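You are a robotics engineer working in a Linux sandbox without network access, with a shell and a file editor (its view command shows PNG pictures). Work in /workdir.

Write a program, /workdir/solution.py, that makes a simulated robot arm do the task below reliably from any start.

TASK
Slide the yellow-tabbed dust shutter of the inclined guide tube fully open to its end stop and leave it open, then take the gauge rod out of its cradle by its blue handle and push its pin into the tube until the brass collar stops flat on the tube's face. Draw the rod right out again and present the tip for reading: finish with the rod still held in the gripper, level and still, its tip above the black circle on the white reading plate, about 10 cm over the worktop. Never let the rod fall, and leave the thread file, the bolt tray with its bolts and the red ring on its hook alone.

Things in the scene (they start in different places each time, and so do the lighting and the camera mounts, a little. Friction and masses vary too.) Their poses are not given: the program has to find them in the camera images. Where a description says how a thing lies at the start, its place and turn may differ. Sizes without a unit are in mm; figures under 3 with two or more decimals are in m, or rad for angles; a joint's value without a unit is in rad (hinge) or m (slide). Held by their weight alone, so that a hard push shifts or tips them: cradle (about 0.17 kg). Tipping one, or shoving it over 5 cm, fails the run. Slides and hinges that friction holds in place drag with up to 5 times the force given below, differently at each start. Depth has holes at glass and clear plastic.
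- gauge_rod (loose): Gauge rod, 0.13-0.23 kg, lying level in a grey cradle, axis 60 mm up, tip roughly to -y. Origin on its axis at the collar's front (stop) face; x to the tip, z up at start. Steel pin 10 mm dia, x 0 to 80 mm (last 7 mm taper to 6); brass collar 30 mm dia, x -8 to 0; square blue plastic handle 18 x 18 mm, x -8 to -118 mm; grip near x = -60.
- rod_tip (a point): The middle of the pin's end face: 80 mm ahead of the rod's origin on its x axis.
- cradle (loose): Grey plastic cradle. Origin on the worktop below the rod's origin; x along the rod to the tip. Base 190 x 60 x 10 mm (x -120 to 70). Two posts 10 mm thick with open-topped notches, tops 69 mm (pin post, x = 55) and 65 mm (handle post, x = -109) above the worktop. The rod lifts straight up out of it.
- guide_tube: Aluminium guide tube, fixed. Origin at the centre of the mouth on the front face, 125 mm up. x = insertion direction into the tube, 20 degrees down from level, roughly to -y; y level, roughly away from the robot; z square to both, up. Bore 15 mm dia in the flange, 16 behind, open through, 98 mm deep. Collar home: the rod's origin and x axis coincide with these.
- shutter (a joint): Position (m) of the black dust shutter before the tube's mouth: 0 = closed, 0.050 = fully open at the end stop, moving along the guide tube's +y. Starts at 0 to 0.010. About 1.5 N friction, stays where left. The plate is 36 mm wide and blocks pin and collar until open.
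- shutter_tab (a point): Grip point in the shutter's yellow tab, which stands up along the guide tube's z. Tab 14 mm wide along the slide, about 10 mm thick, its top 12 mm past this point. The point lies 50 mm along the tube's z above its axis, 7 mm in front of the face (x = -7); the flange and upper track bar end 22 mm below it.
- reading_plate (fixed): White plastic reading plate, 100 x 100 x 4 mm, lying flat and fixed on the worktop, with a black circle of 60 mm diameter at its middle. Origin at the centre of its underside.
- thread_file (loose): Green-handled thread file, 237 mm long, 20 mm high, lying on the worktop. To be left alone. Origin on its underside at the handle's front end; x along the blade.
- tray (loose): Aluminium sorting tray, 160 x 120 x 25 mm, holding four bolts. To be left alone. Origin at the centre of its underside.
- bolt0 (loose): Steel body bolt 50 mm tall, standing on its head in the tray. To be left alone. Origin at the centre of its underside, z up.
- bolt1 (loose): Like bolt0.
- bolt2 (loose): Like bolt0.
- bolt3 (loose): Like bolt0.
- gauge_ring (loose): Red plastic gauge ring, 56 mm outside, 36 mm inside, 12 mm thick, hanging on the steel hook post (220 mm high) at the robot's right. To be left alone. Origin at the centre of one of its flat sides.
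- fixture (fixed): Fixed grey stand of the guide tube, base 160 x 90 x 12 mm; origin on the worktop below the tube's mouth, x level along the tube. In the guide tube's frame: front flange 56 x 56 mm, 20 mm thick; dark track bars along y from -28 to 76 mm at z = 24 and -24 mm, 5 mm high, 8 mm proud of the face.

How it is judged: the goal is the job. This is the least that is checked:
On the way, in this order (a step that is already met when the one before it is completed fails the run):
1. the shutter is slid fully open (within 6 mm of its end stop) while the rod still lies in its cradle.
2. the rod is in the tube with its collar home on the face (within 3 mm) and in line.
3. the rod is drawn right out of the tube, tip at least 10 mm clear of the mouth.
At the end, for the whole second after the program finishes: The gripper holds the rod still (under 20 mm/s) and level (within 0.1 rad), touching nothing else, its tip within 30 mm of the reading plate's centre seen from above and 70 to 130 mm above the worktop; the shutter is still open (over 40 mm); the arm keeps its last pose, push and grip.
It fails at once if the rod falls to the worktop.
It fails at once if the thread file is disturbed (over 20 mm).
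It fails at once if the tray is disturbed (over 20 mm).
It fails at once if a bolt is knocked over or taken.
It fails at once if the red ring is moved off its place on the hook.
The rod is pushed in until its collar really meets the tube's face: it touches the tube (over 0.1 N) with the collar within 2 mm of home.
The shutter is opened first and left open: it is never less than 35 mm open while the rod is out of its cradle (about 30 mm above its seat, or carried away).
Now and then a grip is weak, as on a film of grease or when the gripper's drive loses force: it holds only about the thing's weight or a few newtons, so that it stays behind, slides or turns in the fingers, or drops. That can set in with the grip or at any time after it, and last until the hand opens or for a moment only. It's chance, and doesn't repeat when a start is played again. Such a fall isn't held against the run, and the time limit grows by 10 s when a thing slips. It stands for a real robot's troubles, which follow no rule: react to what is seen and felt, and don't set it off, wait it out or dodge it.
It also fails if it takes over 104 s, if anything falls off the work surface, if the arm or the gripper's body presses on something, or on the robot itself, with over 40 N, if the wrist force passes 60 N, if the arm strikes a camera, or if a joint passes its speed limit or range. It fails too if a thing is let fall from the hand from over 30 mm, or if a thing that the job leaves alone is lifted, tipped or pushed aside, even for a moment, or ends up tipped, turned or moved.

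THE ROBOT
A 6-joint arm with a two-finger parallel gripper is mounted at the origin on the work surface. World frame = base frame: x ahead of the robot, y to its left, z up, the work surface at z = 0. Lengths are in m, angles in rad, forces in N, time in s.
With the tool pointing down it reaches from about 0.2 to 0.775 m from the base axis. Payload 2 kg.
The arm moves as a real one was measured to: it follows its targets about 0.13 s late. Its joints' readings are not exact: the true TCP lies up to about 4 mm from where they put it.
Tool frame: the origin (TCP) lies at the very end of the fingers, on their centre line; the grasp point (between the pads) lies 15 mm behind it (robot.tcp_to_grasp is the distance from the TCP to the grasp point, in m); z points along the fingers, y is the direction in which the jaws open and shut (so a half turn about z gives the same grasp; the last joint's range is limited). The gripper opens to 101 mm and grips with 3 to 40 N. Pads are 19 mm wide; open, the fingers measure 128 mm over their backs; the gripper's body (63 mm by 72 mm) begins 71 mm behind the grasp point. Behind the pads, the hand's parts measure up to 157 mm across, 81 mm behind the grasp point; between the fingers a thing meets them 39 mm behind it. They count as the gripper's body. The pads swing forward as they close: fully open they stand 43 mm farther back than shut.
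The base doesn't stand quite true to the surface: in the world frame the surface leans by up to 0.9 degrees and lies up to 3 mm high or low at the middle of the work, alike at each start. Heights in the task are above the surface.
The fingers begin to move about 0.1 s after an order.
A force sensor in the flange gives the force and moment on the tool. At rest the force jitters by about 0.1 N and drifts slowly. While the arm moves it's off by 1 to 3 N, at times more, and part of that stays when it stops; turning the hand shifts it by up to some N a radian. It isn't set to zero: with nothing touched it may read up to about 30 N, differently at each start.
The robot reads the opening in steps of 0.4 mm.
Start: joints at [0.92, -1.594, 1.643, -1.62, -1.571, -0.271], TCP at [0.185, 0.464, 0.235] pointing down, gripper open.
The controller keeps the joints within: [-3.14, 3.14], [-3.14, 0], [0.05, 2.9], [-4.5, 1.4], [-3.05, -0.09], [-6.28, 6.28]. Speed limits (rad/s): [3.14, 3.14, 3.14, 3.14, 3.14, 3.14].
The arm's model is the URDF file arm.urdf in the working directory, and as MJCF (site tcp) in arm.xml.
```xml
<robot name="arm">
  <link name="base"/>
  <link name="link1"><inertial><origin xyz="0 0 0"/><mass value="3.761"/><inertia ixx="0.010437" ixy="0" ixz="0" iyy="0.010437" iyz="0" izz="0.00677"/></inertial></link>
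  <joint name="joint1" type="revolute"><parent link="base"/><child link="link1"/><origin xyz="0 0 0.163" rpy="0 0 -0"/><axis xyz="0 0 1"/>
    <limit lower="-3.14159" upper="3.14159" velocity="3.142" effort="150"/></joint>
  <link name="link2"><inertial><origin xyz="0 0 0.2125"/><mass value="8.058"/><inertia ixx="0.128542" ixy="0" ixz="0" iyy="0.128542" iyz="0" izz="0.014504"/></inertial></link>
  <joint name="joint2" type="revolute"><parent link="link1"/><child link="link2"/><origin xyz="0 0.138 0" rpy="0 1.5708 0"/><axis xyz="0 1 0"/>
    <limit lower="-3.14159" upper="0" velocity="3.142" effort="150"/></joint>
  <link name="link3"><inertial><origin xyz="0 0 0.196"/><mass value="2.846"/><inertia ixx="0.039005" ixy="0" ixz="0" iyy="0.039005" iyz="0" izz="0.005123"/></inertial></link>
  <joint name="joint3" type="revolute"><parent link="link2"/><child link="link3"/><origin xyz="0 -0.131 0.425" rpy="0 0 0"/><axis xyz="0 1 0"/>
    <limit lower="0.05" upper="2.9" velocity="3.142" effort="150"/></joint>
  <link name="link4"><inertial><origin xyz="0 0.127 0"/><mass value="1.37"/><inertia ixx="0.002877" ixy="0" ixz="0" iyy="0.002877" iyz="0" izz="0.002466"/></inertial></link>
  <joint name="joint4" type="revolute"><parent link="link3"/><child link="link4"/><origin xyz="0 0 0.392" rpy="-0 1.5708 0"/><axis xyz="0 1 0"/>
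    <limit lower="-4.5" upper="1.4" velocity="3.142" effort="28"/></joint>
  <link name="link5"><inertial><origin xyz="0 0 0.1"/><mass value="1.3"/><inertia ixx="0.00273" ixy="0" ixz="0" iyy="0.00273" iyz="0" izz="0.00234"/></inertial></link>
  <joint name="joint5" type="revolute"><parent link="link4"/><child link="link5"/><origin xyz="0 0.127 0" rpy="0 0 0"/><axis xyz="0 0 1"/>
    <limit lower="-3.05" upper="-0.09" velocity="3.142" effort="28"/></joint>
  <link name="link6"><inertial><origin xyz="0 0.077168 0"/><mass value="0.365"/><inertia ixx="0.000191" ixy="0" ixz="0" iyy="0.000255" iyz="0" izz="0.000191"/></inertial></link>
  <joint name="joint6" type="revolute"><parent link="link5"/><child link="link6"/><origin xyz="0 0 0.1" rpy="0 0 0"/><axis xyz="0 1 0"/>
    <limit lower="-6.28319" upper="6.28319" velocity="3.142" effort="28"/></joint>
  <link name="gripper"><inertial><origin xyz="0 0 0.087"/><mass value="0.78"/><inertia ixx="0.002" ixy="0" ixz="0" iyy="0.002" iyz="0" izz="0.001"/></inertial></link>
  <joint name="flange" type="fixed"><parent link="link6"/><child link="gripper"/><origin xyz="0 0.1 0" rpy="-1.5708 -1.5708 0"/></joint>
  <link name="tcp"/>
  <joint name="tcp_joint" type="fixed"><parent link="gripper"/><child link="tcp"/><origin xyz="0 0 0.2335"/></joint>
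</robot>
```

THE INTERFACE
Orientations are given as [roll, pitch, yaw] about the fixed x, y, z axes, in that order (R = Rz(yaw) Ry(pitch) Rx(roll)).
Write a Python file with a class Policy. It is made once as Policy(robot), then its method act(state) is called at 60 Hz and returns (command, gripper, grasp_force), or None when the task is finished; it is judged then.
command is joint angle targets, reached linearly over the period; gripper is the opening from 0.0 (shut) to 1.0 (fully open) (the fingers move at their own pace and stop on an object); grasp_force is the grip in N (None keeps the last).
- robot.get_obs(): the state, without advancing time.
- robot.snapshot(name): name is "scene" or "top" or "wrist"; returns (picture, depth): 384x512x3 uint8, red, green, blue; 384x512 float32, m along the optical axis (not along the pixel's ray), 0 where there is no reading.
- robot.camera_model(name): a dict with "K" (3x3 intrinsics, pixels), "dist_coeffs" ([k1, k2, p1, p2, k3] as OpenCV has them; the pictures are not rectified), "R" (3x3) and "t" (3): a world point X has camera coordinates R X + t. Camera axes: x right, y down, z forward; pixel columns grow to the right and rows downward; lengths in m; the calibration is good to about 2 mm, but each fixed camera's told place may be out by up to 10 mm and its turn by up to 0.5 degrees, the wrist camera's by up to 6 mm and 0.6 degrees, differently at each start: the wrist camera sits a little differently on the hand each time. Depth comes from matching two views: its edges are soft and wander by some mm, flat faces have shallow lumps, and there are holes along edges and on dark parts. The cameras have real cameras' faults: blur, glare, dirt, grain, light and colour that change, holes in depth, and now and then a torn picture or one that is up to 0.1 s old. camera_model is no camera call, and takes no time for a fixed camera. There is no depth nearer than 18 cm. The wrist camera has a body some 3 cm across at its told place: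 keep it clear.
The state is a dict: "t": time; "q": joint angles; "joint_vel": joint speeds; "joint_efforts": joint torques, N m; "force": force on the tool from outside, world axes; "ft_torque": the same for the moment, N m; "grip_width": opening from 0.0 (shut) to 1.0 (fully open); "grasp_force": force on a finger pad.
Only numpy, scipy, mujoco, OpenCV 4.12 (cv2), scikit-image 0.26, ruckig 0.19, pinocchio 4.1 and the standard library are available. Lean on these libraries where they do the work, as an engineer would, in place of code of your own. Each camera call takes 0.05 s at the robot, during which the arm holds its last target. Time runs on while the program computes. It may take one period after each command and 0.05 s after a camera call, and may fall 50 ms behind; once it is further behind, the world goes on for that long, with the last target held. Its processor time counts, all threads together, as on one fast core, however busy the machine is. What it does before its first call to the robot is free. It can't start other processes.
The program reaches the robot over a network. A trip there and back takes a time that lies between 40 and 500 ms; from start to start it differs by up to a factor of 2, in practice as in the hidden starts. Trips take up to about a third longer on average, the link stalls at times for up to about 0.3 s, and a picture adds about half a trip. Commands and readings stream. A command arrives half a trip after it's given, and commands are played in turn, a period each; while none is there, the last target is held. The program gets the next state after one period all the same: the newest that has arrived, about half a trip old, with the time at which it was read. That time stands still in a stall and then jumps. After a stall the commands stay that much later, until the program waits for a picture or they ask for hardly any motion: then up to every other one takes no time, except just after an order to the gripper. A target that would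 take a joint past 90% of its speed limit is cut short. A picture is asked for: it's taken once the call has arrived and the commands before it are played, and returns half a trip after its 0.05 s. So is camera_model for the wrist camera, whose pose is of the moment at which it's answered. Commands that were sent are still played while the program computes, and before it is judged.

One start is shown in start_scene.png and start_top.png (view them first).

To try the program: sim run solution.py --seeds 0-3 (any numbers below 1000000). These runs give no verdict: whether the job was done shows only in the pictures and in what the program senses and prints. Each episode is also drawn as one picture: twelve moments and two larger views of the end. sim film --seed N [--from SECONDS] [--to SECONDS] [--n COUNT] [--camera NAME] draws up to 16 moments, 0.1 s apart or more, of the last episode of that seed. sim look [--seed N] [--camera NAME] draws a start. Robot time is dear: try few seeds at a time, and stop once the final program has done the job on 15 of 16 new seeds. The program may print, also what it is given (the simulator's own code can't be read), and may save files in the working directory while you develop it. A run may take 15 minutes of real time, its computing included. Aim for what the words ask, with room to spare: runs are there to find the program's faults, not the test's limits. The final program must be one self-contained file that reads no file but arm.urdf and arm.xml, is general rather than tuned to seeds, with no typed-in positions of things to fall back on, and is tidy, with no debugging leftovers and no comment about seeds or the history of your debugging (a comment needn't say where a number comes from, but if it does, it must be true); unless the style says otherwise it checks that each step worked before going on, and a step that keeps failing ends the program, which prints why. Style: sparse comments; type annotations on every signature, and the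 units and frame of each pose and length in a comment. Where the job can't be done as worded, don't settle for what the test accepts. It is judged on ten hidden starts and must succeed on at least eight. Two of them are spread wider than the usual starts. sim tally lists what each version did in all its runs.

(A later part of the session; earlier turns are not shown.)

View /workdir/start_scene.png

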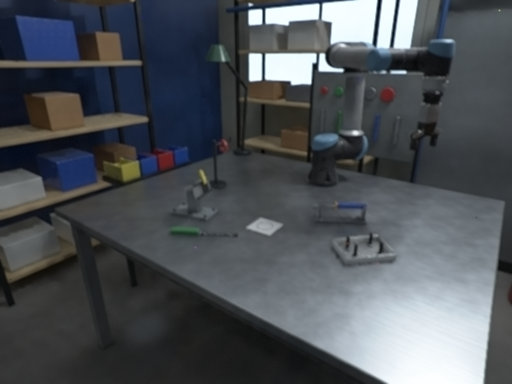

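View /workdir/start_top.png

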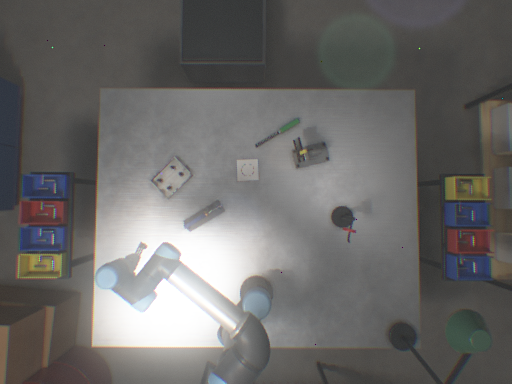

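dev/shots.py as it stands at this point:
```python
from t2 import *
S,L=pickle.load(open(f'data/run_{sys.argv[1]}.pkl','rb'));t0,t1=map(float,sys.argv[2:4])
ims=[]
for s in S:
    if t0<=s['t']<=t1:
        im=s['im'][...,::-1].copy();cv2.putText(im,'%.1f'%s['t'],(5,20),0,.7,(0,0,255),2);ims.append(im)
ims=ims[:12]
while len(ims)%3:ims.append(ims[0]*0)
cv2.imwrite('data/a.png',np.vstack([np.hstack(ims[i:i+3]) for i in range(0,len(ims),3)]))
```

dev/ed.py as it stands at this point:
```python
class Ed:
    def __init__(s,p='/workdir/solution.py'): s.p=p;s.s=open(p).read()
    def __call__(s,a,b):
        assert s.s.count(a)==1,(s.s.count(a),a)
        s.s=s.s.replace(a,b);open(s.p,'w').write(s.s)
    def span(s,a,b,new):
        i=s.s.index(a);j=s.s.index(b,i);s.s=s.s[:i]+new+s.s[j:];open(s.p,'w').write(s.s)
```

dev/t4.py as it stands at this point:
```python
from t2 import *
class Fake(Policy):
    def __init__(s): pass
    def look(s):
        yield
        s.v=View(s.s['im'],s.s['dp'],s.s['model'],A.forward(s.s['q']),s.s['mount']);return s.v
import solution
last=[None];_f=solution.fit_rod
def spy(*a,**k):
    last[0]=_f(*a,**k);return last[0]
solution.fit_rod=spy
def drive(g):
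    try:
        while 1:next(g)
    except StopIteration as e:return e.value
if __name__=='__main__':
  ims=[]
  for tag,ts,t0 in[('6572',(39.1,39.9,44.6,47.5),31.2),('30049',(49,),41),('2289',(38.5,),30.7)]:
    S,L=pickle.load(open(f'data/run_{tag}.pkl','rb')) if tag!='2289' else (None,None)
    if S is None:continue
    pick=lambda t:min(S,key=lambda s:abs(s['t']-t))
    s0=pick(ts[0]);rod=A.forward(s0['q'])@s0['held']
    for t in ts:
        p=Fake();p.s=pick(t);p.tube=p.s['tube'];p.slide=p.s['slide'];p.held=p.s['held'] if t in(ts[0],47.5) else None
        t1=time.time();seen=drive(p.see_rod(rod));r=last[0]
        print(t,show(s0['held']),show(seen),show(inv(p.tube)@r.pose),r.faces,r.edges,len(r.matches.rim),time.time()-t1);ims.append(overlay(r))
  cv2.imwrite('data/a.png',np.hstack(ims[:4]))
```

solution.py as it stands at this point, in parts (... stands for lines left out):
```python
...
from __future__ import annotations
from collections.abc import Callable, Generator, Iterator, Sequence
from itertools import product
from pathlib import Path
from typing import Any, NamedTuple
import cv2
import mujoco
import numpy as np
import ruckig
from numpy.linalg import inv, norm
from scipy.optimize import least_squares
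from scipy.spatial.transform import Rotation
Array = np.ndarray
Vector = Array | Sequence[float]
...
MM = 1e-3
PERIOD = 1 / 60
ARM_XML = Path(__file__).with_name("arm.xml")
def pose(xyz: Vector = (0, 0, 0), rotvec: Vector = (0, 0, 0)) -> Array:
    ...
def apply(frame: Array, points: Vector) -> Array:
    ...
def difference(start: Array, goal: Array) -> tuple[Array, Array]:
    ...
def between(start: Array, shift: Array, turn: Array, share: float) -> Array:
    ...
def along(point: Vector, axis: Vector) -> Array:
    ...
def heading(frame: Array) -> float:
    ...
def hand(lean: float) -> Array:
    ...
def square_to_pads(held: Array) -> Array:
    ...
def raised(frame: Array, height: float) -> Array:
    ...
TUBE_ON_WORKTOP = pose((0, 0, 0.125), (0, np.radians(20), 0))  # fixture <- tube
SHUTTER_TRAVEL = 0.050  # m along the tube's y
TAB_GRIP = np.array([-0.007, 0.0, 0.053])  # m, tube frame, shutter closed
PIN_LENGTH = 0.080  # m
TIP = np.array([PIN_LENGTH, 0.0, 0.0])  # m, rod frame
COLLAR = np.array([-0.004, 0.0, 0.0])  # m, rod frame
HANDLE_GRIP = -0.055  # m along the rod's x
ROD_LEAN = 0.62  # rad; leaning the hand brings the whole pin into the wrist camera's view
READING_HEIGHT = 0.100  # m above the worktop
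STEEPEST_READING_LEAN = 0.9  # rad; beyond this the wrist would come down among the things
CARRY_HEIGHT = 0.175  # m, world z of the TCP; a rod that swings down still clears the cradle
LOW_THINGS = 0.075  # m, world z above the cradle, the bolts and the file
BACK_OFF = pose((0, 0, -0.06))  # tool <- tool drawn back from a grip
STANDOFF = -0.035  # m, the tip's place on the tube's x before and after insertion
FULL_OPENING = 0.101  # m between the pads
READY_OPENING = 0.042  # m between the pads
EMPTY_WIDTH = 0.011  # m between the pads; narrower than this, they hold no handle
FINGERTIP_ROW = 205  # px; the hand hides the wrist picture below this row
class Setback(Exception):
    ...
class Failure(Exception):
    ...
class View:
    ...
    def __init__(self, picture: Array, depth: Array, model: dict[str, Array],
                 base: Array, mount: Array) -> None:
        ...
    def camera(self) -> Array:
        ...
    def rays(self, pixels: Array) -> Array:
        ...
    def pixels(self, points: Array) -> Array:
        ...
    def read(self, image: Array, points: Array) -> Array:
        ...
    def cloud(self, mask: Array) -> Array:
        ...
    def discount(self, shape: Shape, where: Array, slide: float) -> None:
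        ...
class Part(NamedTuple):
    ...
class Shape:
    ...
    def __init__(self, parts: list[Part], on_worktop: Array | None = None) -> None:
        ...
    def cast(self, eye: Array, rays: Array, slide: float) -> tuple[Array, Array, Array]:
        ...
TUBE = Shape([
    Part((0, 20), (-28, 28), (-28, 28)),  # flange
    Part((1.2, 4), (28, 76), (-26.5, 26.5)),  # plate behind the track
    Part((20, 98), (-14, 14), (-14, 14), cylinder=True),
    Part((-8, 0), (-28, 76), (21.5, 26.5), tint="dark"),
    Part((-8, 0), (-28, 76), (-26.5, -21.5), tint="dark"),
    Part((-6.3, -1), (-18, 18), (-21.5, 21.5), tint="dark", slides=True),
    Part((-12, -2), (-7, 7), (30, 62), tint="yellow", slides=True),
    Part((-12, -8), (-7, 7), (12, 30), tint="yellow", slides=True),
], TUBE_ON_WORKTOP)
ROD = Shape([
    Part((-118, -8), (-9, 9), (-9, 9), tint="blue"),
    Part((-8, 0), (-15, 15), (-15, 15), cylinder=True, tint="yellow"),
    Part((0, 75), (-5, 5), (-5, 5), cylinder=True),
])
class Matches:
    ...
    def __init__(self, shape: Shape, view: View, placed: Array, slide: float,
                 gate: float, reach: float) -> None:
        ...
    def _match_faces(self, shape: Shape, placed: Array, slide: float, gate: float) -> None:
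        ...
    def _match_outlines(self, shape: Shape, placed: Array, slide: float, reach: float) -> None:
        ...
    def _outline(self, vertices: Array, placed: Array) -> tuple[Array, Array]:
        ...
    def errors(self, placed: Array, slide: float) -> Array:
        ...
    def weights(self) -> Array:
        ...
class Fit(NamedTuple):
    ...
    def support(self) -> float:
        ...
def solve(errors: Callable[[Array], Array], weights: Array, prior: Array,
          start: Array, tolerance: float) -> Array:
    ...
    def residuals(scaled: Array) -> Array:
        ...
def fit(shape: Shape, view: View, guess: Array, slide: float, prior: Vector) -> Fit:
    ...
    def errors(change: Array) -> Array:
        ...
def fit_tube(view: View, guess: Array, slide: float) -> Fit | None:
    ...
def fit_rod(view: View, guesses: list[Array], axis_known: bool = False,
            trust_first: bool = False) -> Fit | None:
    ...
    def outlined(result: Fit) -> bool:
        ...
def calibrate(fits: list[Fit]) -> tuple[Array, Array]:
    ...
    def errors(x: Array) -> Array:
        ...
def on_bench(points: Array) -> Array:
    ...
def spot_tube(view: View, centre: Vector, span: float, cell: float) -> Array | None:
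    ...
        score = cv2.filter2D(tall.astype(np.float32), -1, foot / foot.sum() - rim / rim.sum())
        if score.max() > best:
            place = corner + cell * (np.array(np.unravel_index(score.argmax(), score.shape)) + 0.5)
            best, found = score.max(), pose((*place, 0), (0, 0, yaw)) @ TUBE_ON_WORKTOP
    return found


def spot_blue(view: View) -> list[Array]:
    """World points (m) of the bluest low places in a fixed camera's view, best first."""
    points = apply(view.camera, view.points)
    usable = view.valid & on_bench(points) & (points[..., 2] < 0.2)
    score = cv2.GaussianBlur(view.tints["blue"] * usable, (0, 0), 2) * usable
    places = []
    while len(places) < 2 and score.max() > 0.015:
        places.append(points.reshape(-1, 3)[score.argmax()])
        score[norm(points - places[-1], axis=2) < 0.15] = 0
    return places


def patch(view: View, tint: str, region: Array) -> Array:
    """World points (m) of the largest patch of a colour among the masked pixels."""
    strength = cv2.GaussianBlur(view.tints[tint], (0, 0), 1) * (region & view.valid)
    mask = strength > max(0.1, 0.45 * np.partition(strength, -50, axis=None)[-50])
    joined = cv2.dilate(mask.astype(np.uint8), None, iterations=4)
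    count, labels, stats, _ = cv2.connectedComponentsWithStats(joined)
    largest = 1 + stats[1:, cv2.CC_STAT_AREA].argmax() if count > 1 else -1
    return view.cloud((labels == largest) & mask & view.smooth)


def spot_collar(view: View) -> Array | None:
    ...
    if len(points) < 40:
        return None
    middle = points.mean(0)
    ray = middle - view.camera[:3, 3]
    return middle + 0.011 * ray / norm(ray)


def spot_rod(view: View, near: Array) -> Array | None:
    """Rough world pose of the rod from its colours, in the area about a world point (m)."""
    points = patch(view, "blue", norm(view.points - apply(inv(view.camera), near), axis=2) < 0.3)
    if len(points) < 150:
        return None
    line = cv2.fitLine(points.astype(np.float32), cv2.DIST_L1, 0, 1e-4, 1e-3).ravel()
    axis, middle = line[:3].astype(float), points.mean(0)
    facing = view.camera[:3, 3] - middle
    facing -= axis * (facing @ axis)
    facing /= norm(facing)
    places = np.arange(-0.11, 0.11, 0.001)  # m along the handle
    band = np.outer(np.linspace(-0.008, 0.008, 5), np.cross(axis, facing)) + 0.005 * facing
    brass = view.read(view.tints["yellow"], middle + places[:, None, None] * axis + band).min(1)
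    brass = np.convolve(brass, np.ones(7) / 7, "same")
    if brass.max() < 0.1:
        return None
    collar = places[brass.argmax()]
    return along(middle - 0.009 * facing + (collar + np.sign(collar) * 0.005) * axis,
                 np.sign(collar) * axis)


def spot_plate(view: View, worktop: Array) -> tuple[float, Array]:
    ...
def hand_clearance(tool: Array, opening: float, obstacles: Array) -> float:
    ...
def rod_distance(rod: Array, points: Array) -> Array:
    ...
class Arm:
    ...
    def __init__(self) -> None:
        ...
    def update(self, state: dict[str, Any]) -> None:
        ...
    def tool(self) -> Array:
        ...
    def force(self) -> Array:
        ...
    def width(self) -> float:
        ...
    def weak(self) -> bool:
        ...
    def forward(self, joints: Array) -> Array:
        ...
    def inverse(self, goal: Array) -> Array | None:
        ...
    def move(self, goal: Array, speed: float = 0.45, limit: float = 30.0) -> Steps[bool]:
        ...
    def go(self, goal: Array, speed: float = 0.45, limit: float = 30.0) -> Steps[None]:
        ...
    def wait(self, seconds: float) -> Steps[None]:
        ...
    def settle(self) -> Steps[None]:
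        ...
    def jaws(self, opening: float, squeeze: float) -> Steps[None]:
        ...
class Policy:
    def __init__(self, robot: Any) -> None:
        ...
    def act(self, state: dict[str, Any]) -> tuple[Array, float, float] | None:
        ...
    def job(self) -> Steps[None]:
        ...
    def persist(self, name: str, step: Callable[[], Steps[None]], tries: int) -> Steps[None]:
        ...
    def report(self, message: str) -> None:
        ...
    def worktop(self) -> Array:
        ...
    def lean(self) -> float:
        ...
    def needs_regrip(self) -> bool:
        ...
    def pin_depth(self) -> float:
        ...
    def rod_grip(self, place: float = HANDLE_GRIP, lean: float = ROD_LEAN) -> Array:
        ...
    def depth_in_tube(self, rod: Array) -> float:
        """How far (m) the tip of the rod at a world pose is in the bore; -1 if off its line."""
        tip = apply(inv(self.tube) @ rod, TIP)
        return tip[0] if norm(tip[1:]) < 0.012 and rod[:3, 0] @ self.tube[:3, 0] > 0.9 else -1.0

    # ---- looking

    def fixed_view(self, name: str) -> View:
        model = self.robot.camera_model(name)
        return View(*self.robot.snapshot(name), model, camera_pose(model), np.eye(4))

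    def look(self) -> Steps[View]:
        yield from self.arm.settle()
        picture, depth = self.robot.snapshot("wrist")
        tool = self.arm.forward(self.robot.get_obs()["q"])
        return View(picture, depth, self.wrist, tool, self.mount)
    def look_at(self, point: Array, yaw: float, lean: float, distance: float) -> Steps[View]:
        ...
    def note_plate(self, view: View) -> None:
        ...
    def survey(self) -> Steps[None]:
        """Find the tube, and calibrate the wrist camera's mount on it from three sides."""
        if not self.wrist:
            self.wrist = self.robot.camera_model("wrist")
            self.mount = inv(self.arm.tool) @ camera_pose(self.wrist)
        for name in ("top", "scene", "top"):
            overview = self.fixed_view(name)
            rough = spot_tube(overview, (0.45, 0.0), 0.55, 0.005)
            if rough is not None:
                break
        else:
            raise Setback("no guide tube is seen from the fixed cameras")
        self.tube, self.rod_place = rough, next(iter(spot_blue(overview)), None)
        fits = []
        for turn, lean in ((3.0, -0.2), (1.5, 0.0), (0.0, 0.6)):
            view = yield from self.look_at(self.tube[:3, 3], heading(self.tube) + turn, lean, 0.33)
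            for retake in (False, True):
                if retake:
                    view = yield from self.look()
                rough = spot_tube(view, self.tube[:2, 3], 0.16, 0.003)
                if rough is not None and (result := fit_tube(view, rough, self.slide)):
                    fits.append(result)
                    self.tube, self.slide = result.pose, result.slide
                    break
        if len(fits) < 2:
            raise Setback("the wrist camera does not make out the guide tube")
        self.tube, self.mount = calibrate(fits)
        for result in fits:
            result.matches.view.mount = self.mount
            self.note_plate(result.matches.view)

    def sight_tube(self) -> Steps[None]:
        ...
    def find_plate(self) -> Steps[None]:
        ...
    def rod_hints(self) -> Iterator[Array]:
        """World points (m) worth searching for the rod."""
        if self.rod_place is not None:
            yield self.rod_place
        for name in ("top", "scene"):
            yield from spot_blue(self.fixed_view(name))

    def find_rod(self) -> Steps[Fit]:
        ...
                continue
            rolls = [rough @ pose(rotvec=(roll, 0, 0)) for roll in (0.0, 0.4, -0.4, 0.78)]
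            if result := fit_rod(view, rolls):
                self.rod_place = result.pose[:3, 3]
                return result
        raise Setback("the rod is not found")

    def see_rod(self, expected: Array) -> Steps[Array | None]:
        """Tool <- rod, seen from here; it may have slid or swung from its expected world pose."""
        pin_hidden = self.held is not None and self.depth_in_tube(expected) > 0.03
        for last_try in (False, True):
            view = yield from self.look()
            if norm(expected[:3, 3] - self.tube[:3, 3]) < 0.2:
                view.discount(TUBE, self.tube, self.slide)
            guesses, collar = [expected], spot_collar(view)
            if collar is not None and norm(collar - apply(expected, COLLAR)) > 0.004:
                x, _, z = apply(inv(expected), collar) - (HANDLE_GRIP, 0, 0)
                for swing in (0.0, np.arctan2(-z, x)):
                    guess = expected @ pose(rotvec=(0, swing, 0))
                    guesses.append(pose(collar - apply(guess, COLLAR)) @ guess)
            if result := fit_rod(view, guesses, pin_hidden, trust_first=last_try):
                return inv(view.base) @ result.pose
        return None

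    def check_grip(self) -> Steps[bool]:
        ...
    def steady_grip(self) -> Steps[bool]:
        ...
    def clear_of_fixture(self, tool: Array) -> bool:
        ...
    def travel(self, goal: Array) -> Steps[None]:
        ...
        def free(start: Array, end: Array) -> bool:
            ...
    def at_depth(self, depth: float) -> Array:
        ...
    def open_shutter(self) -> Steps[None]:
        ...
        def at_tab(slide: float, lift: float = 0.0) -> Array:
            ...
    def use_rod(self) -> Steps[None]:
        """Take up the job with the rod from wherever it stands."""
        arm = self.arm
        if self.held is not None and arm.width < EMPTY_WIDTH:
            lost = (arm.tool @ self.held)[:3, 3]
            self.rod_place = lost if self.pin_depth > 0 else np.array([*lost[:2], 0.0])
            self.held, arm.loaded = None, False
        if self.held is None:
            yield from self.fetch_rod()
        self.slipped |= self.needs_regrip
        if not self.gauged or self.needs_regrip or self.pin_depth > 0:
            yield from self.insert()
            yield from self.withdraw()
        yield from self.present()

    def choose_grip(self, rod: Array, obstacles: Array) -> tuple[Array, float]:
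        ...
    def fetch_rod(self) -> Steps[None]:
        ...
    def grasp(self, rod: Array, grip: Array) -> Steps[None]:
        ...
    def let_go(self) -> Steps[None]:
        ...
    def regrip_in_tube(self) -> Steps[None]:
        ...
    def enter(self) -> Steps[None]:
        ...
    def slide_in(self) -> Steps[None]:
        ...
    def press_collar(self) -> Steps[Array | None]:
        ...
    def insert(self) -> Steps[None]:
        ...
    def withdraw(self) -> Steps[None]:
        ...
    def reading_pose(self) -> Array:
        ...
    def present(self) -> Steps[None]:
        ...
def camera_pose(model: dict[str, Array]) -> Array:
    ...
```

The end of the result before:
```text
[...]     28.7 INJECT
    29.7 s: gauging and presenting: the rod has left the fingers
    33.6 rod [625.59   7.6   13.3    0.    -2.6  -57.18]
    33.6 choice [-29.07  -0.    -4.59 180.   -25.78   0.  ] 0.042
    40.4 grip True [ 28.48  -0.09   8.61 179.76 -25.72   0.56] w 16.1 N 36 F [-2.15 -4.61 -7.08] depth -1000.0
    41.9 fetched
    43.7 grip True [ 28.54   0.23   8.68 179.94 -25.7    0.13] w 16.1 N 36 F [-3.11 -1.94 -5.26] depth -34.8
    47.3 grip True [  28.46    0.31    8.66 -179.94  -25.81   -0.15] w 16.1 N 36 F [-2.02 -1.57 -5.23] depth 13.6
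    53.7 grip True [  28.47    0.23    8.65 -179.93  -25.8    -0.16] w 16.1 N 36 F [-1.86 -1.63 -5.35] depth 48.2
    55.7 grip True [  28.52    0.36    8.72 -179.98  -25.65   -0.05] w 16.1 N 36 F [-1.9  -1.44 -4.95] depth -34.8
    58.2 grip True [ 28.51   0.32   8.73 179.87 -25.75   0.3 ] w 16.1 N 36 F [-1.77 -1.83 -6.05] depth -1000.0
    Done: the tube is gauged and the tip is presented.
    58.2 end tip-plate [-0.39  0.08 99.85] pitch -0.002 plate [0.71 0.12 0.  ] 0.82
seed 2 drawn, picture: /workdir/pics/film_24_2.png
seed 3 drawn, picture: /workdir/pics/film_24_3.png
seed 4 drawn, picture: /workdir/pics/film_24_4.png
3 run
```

```bash
cd /workdir; python dev/shots.py 26042 31 44; sim film --seed 3 --from 29.5 --to 34 --n 12 --camera scene
```

View /workdir/data/a.png

```text
picture: /workdir/pics/part_1_3.png
```

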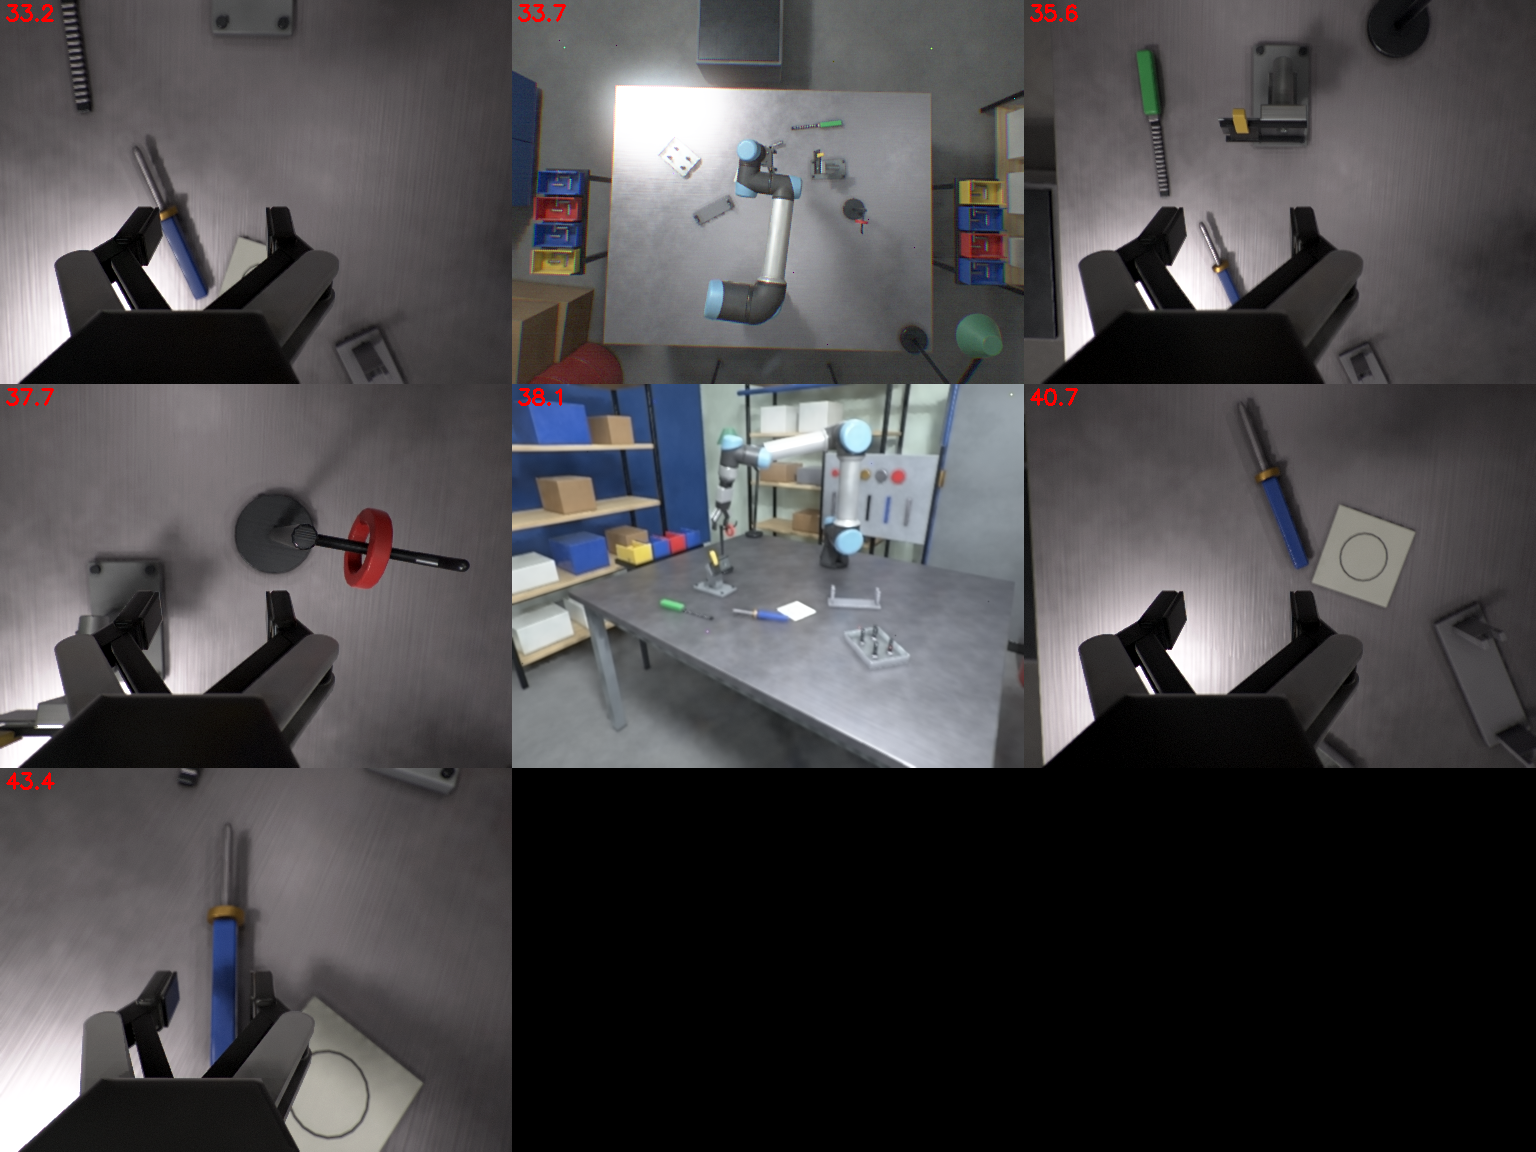

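```bash
cd /workdir/dev; python - <<'E'
from ed import Ed
rep=Ed()
rep.span('''def spot_blue(''','''def patch(''','''def spot_blue(views: list[View]) -> list[Array]:
    """World points (m) of the bluest low places in the fixed cameras' views, best first."""
    found = []
    for view in views:
        points = apply(view.camera, view.points)
        usable = view.valid & on_bench(points) & (points[..., 2] < 0.2)
        score = cv2.GaussianBlur(view.tints["blue"] * usable, (0, 0), 2) * usable
        for _ in range(2):
            place = points.reshape(-1, 3)[score.argmax()]
            found.append((-score.max(), *place))
            score[norm(points - place, axis=2) < 0.15] = 0
    return [np.array(place) for rank, *place in sorted(found) if rank < -0.02]


''')
rep('''def spot_rod(view: View, near: Array) -> Array | None:
    """Rough world pose of the rod from its colours, in the area about a world point (m)."""
    points = patch(view, "blue", norm(view.points - apply(inv(view.camera), near), axis=2) < 0.3)
    if len(points) < 150:
        return None
''','''def spot_handle(view: View) -> Array:
    """World points (m) on the rod's handle; none if it is not in view."""
    points = apply(view.camera, view.points)
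    return patch(view, "blue", on_bench(points) & (points[..., 2] < 0.2))


def spot_rod(view: View, points: Array) -> Array | None:
    """Rough world pose of the rod from world points (m) on its handle and the collar's colour."""
''')
rep.span('''        for name in ("top", "scene", "top"):''','''        fits = []''','''        overviews = self.fixed_views()
        for overview in overviews:
            if (rough := spot_tube(overview, (0.45, 0.0), 0.55, 0.005)) is not None:
                break
        else:
            raise Setback("no guide tube is seen from the fixed cameras")
        self.tube, self.rod_place = rough, next(iter(spot_blue(overviews)), None)
''')
rep('''    def fixed_view(self, name: str) -> View:
        model = self.robot.camera_model(name)
        return View(*self.robot.snapshot(name), model, camera_pose(model), np.eye(4))
''','''    def fixed_views(self) -> list[View]:
        models = {name: self.robot.camera_model(name) for name in ("top", "scene")}
        return [View(*self.robot.snapshot(name), model, camera_pose(model), np.eye(4))
                for name, model in models.items()]
''')
rep.span('''        for name in ("top", "scene"):
            yield from spot_blue''','''    def see_rod''','''        yield from spot_blue(self.fixed_views())

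    def find_rod(self) -> Steps[Fit]:
        for point in self.rod_hints():
            for _ in range(2):
                distance = max(0.44 - point[2], 0.33)  # keeps the fingers above the hook post
                view = yield from self.look_at(point, heading(self.tube), 0.25, distance)
                self.note_plate(view)
                view.discount(TUBE, self.tube, self.slide)
                handle = spot_handle(view)
                if len(handle) < 80:
                    break
                point = handle.mean(0)
                if (rough := spot_rod(view, handle)) is None:
                    continue
                rolls = [rough @ pose(rotvec=(roll, 0, 0)) for roll in (0.0, 0.4, -0.4, 0.78)]
                if result := fit_rod(view, rolls):
                    self.rod_place = point
                    return result
        raise Setback("the rod is not found")

''')
rep('''            lost = (arm.tool @ self.held)[:3, 3]
''','''            lost = arm.forward(arm.state["q"])[:3, 3]
''')
E
cat > t7.py <<'E'
from t4 import *
import solution,re,inspect
src=inspect.getsource(spot_blue).replace("return [np.array(place) for rank, *place in sorted(found) if rank < -0.02]","return np.array(found)");exec(src)
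np.set_printoptions(precision=3)
for f in glob.glob('data/p0_*'):
    d=pickle.load(open(f,'rb'));print(spot_blue([mk((*d[k],d['q'])) for k in('top','scene')]))
S,L=pickle.load(open('data/run_26042.pkl','rb'))
for s in S:
    if s['n']!='wrist':print(s['t'],s['n'],spot_blue([mk((s['im'],s['dp'],s['model'],s['q']))]))
E
cd ..; python dev/t7.py
```

```text
[[-0.359  0.457  0.363  0.062]
 [-0.106  0.365 -0.481  0.015]
 [-0.438  0.465  0.316  0.057]
 [-0.251  0.328  0.267  0.003]]
[[-0.133  0.377  0.298  0.078]
 [-0.076  0.459 -0.435  0.016]
 [-0.356  0.353  0.3    0.064]
 [-0.143  0.181  0.288  0.011]]
[[-0.345  0.326  0.393  0.073]
 [-0.111  0.348 -0.455 -0.   ]
 [-0.265  0.368  0.318  0.055]
 [-0.123  0.227  0.275  0.007]]
[[-0.327  0.332  0.316  0.07 ]
 [-0.095  0.412 -0.434  0.017]
 [-0.322  0.335  0.317  0.053]
 [-0.136  0.176  0.251 -0.004]]
0.4917 top [[-0.336  0.332  0.317  0.069]
 [-0.076  0.417 -0.435  0.014]]
33.7333 top [[-0.086  0.579 -0.221  0.153]
 [-0.078  0.422 -0.429  0.018]]
38.0833 scene [[-0.435  0.65   0.051  0.009]
 [-0.049  0.285 -0.686 -0.012]]
```

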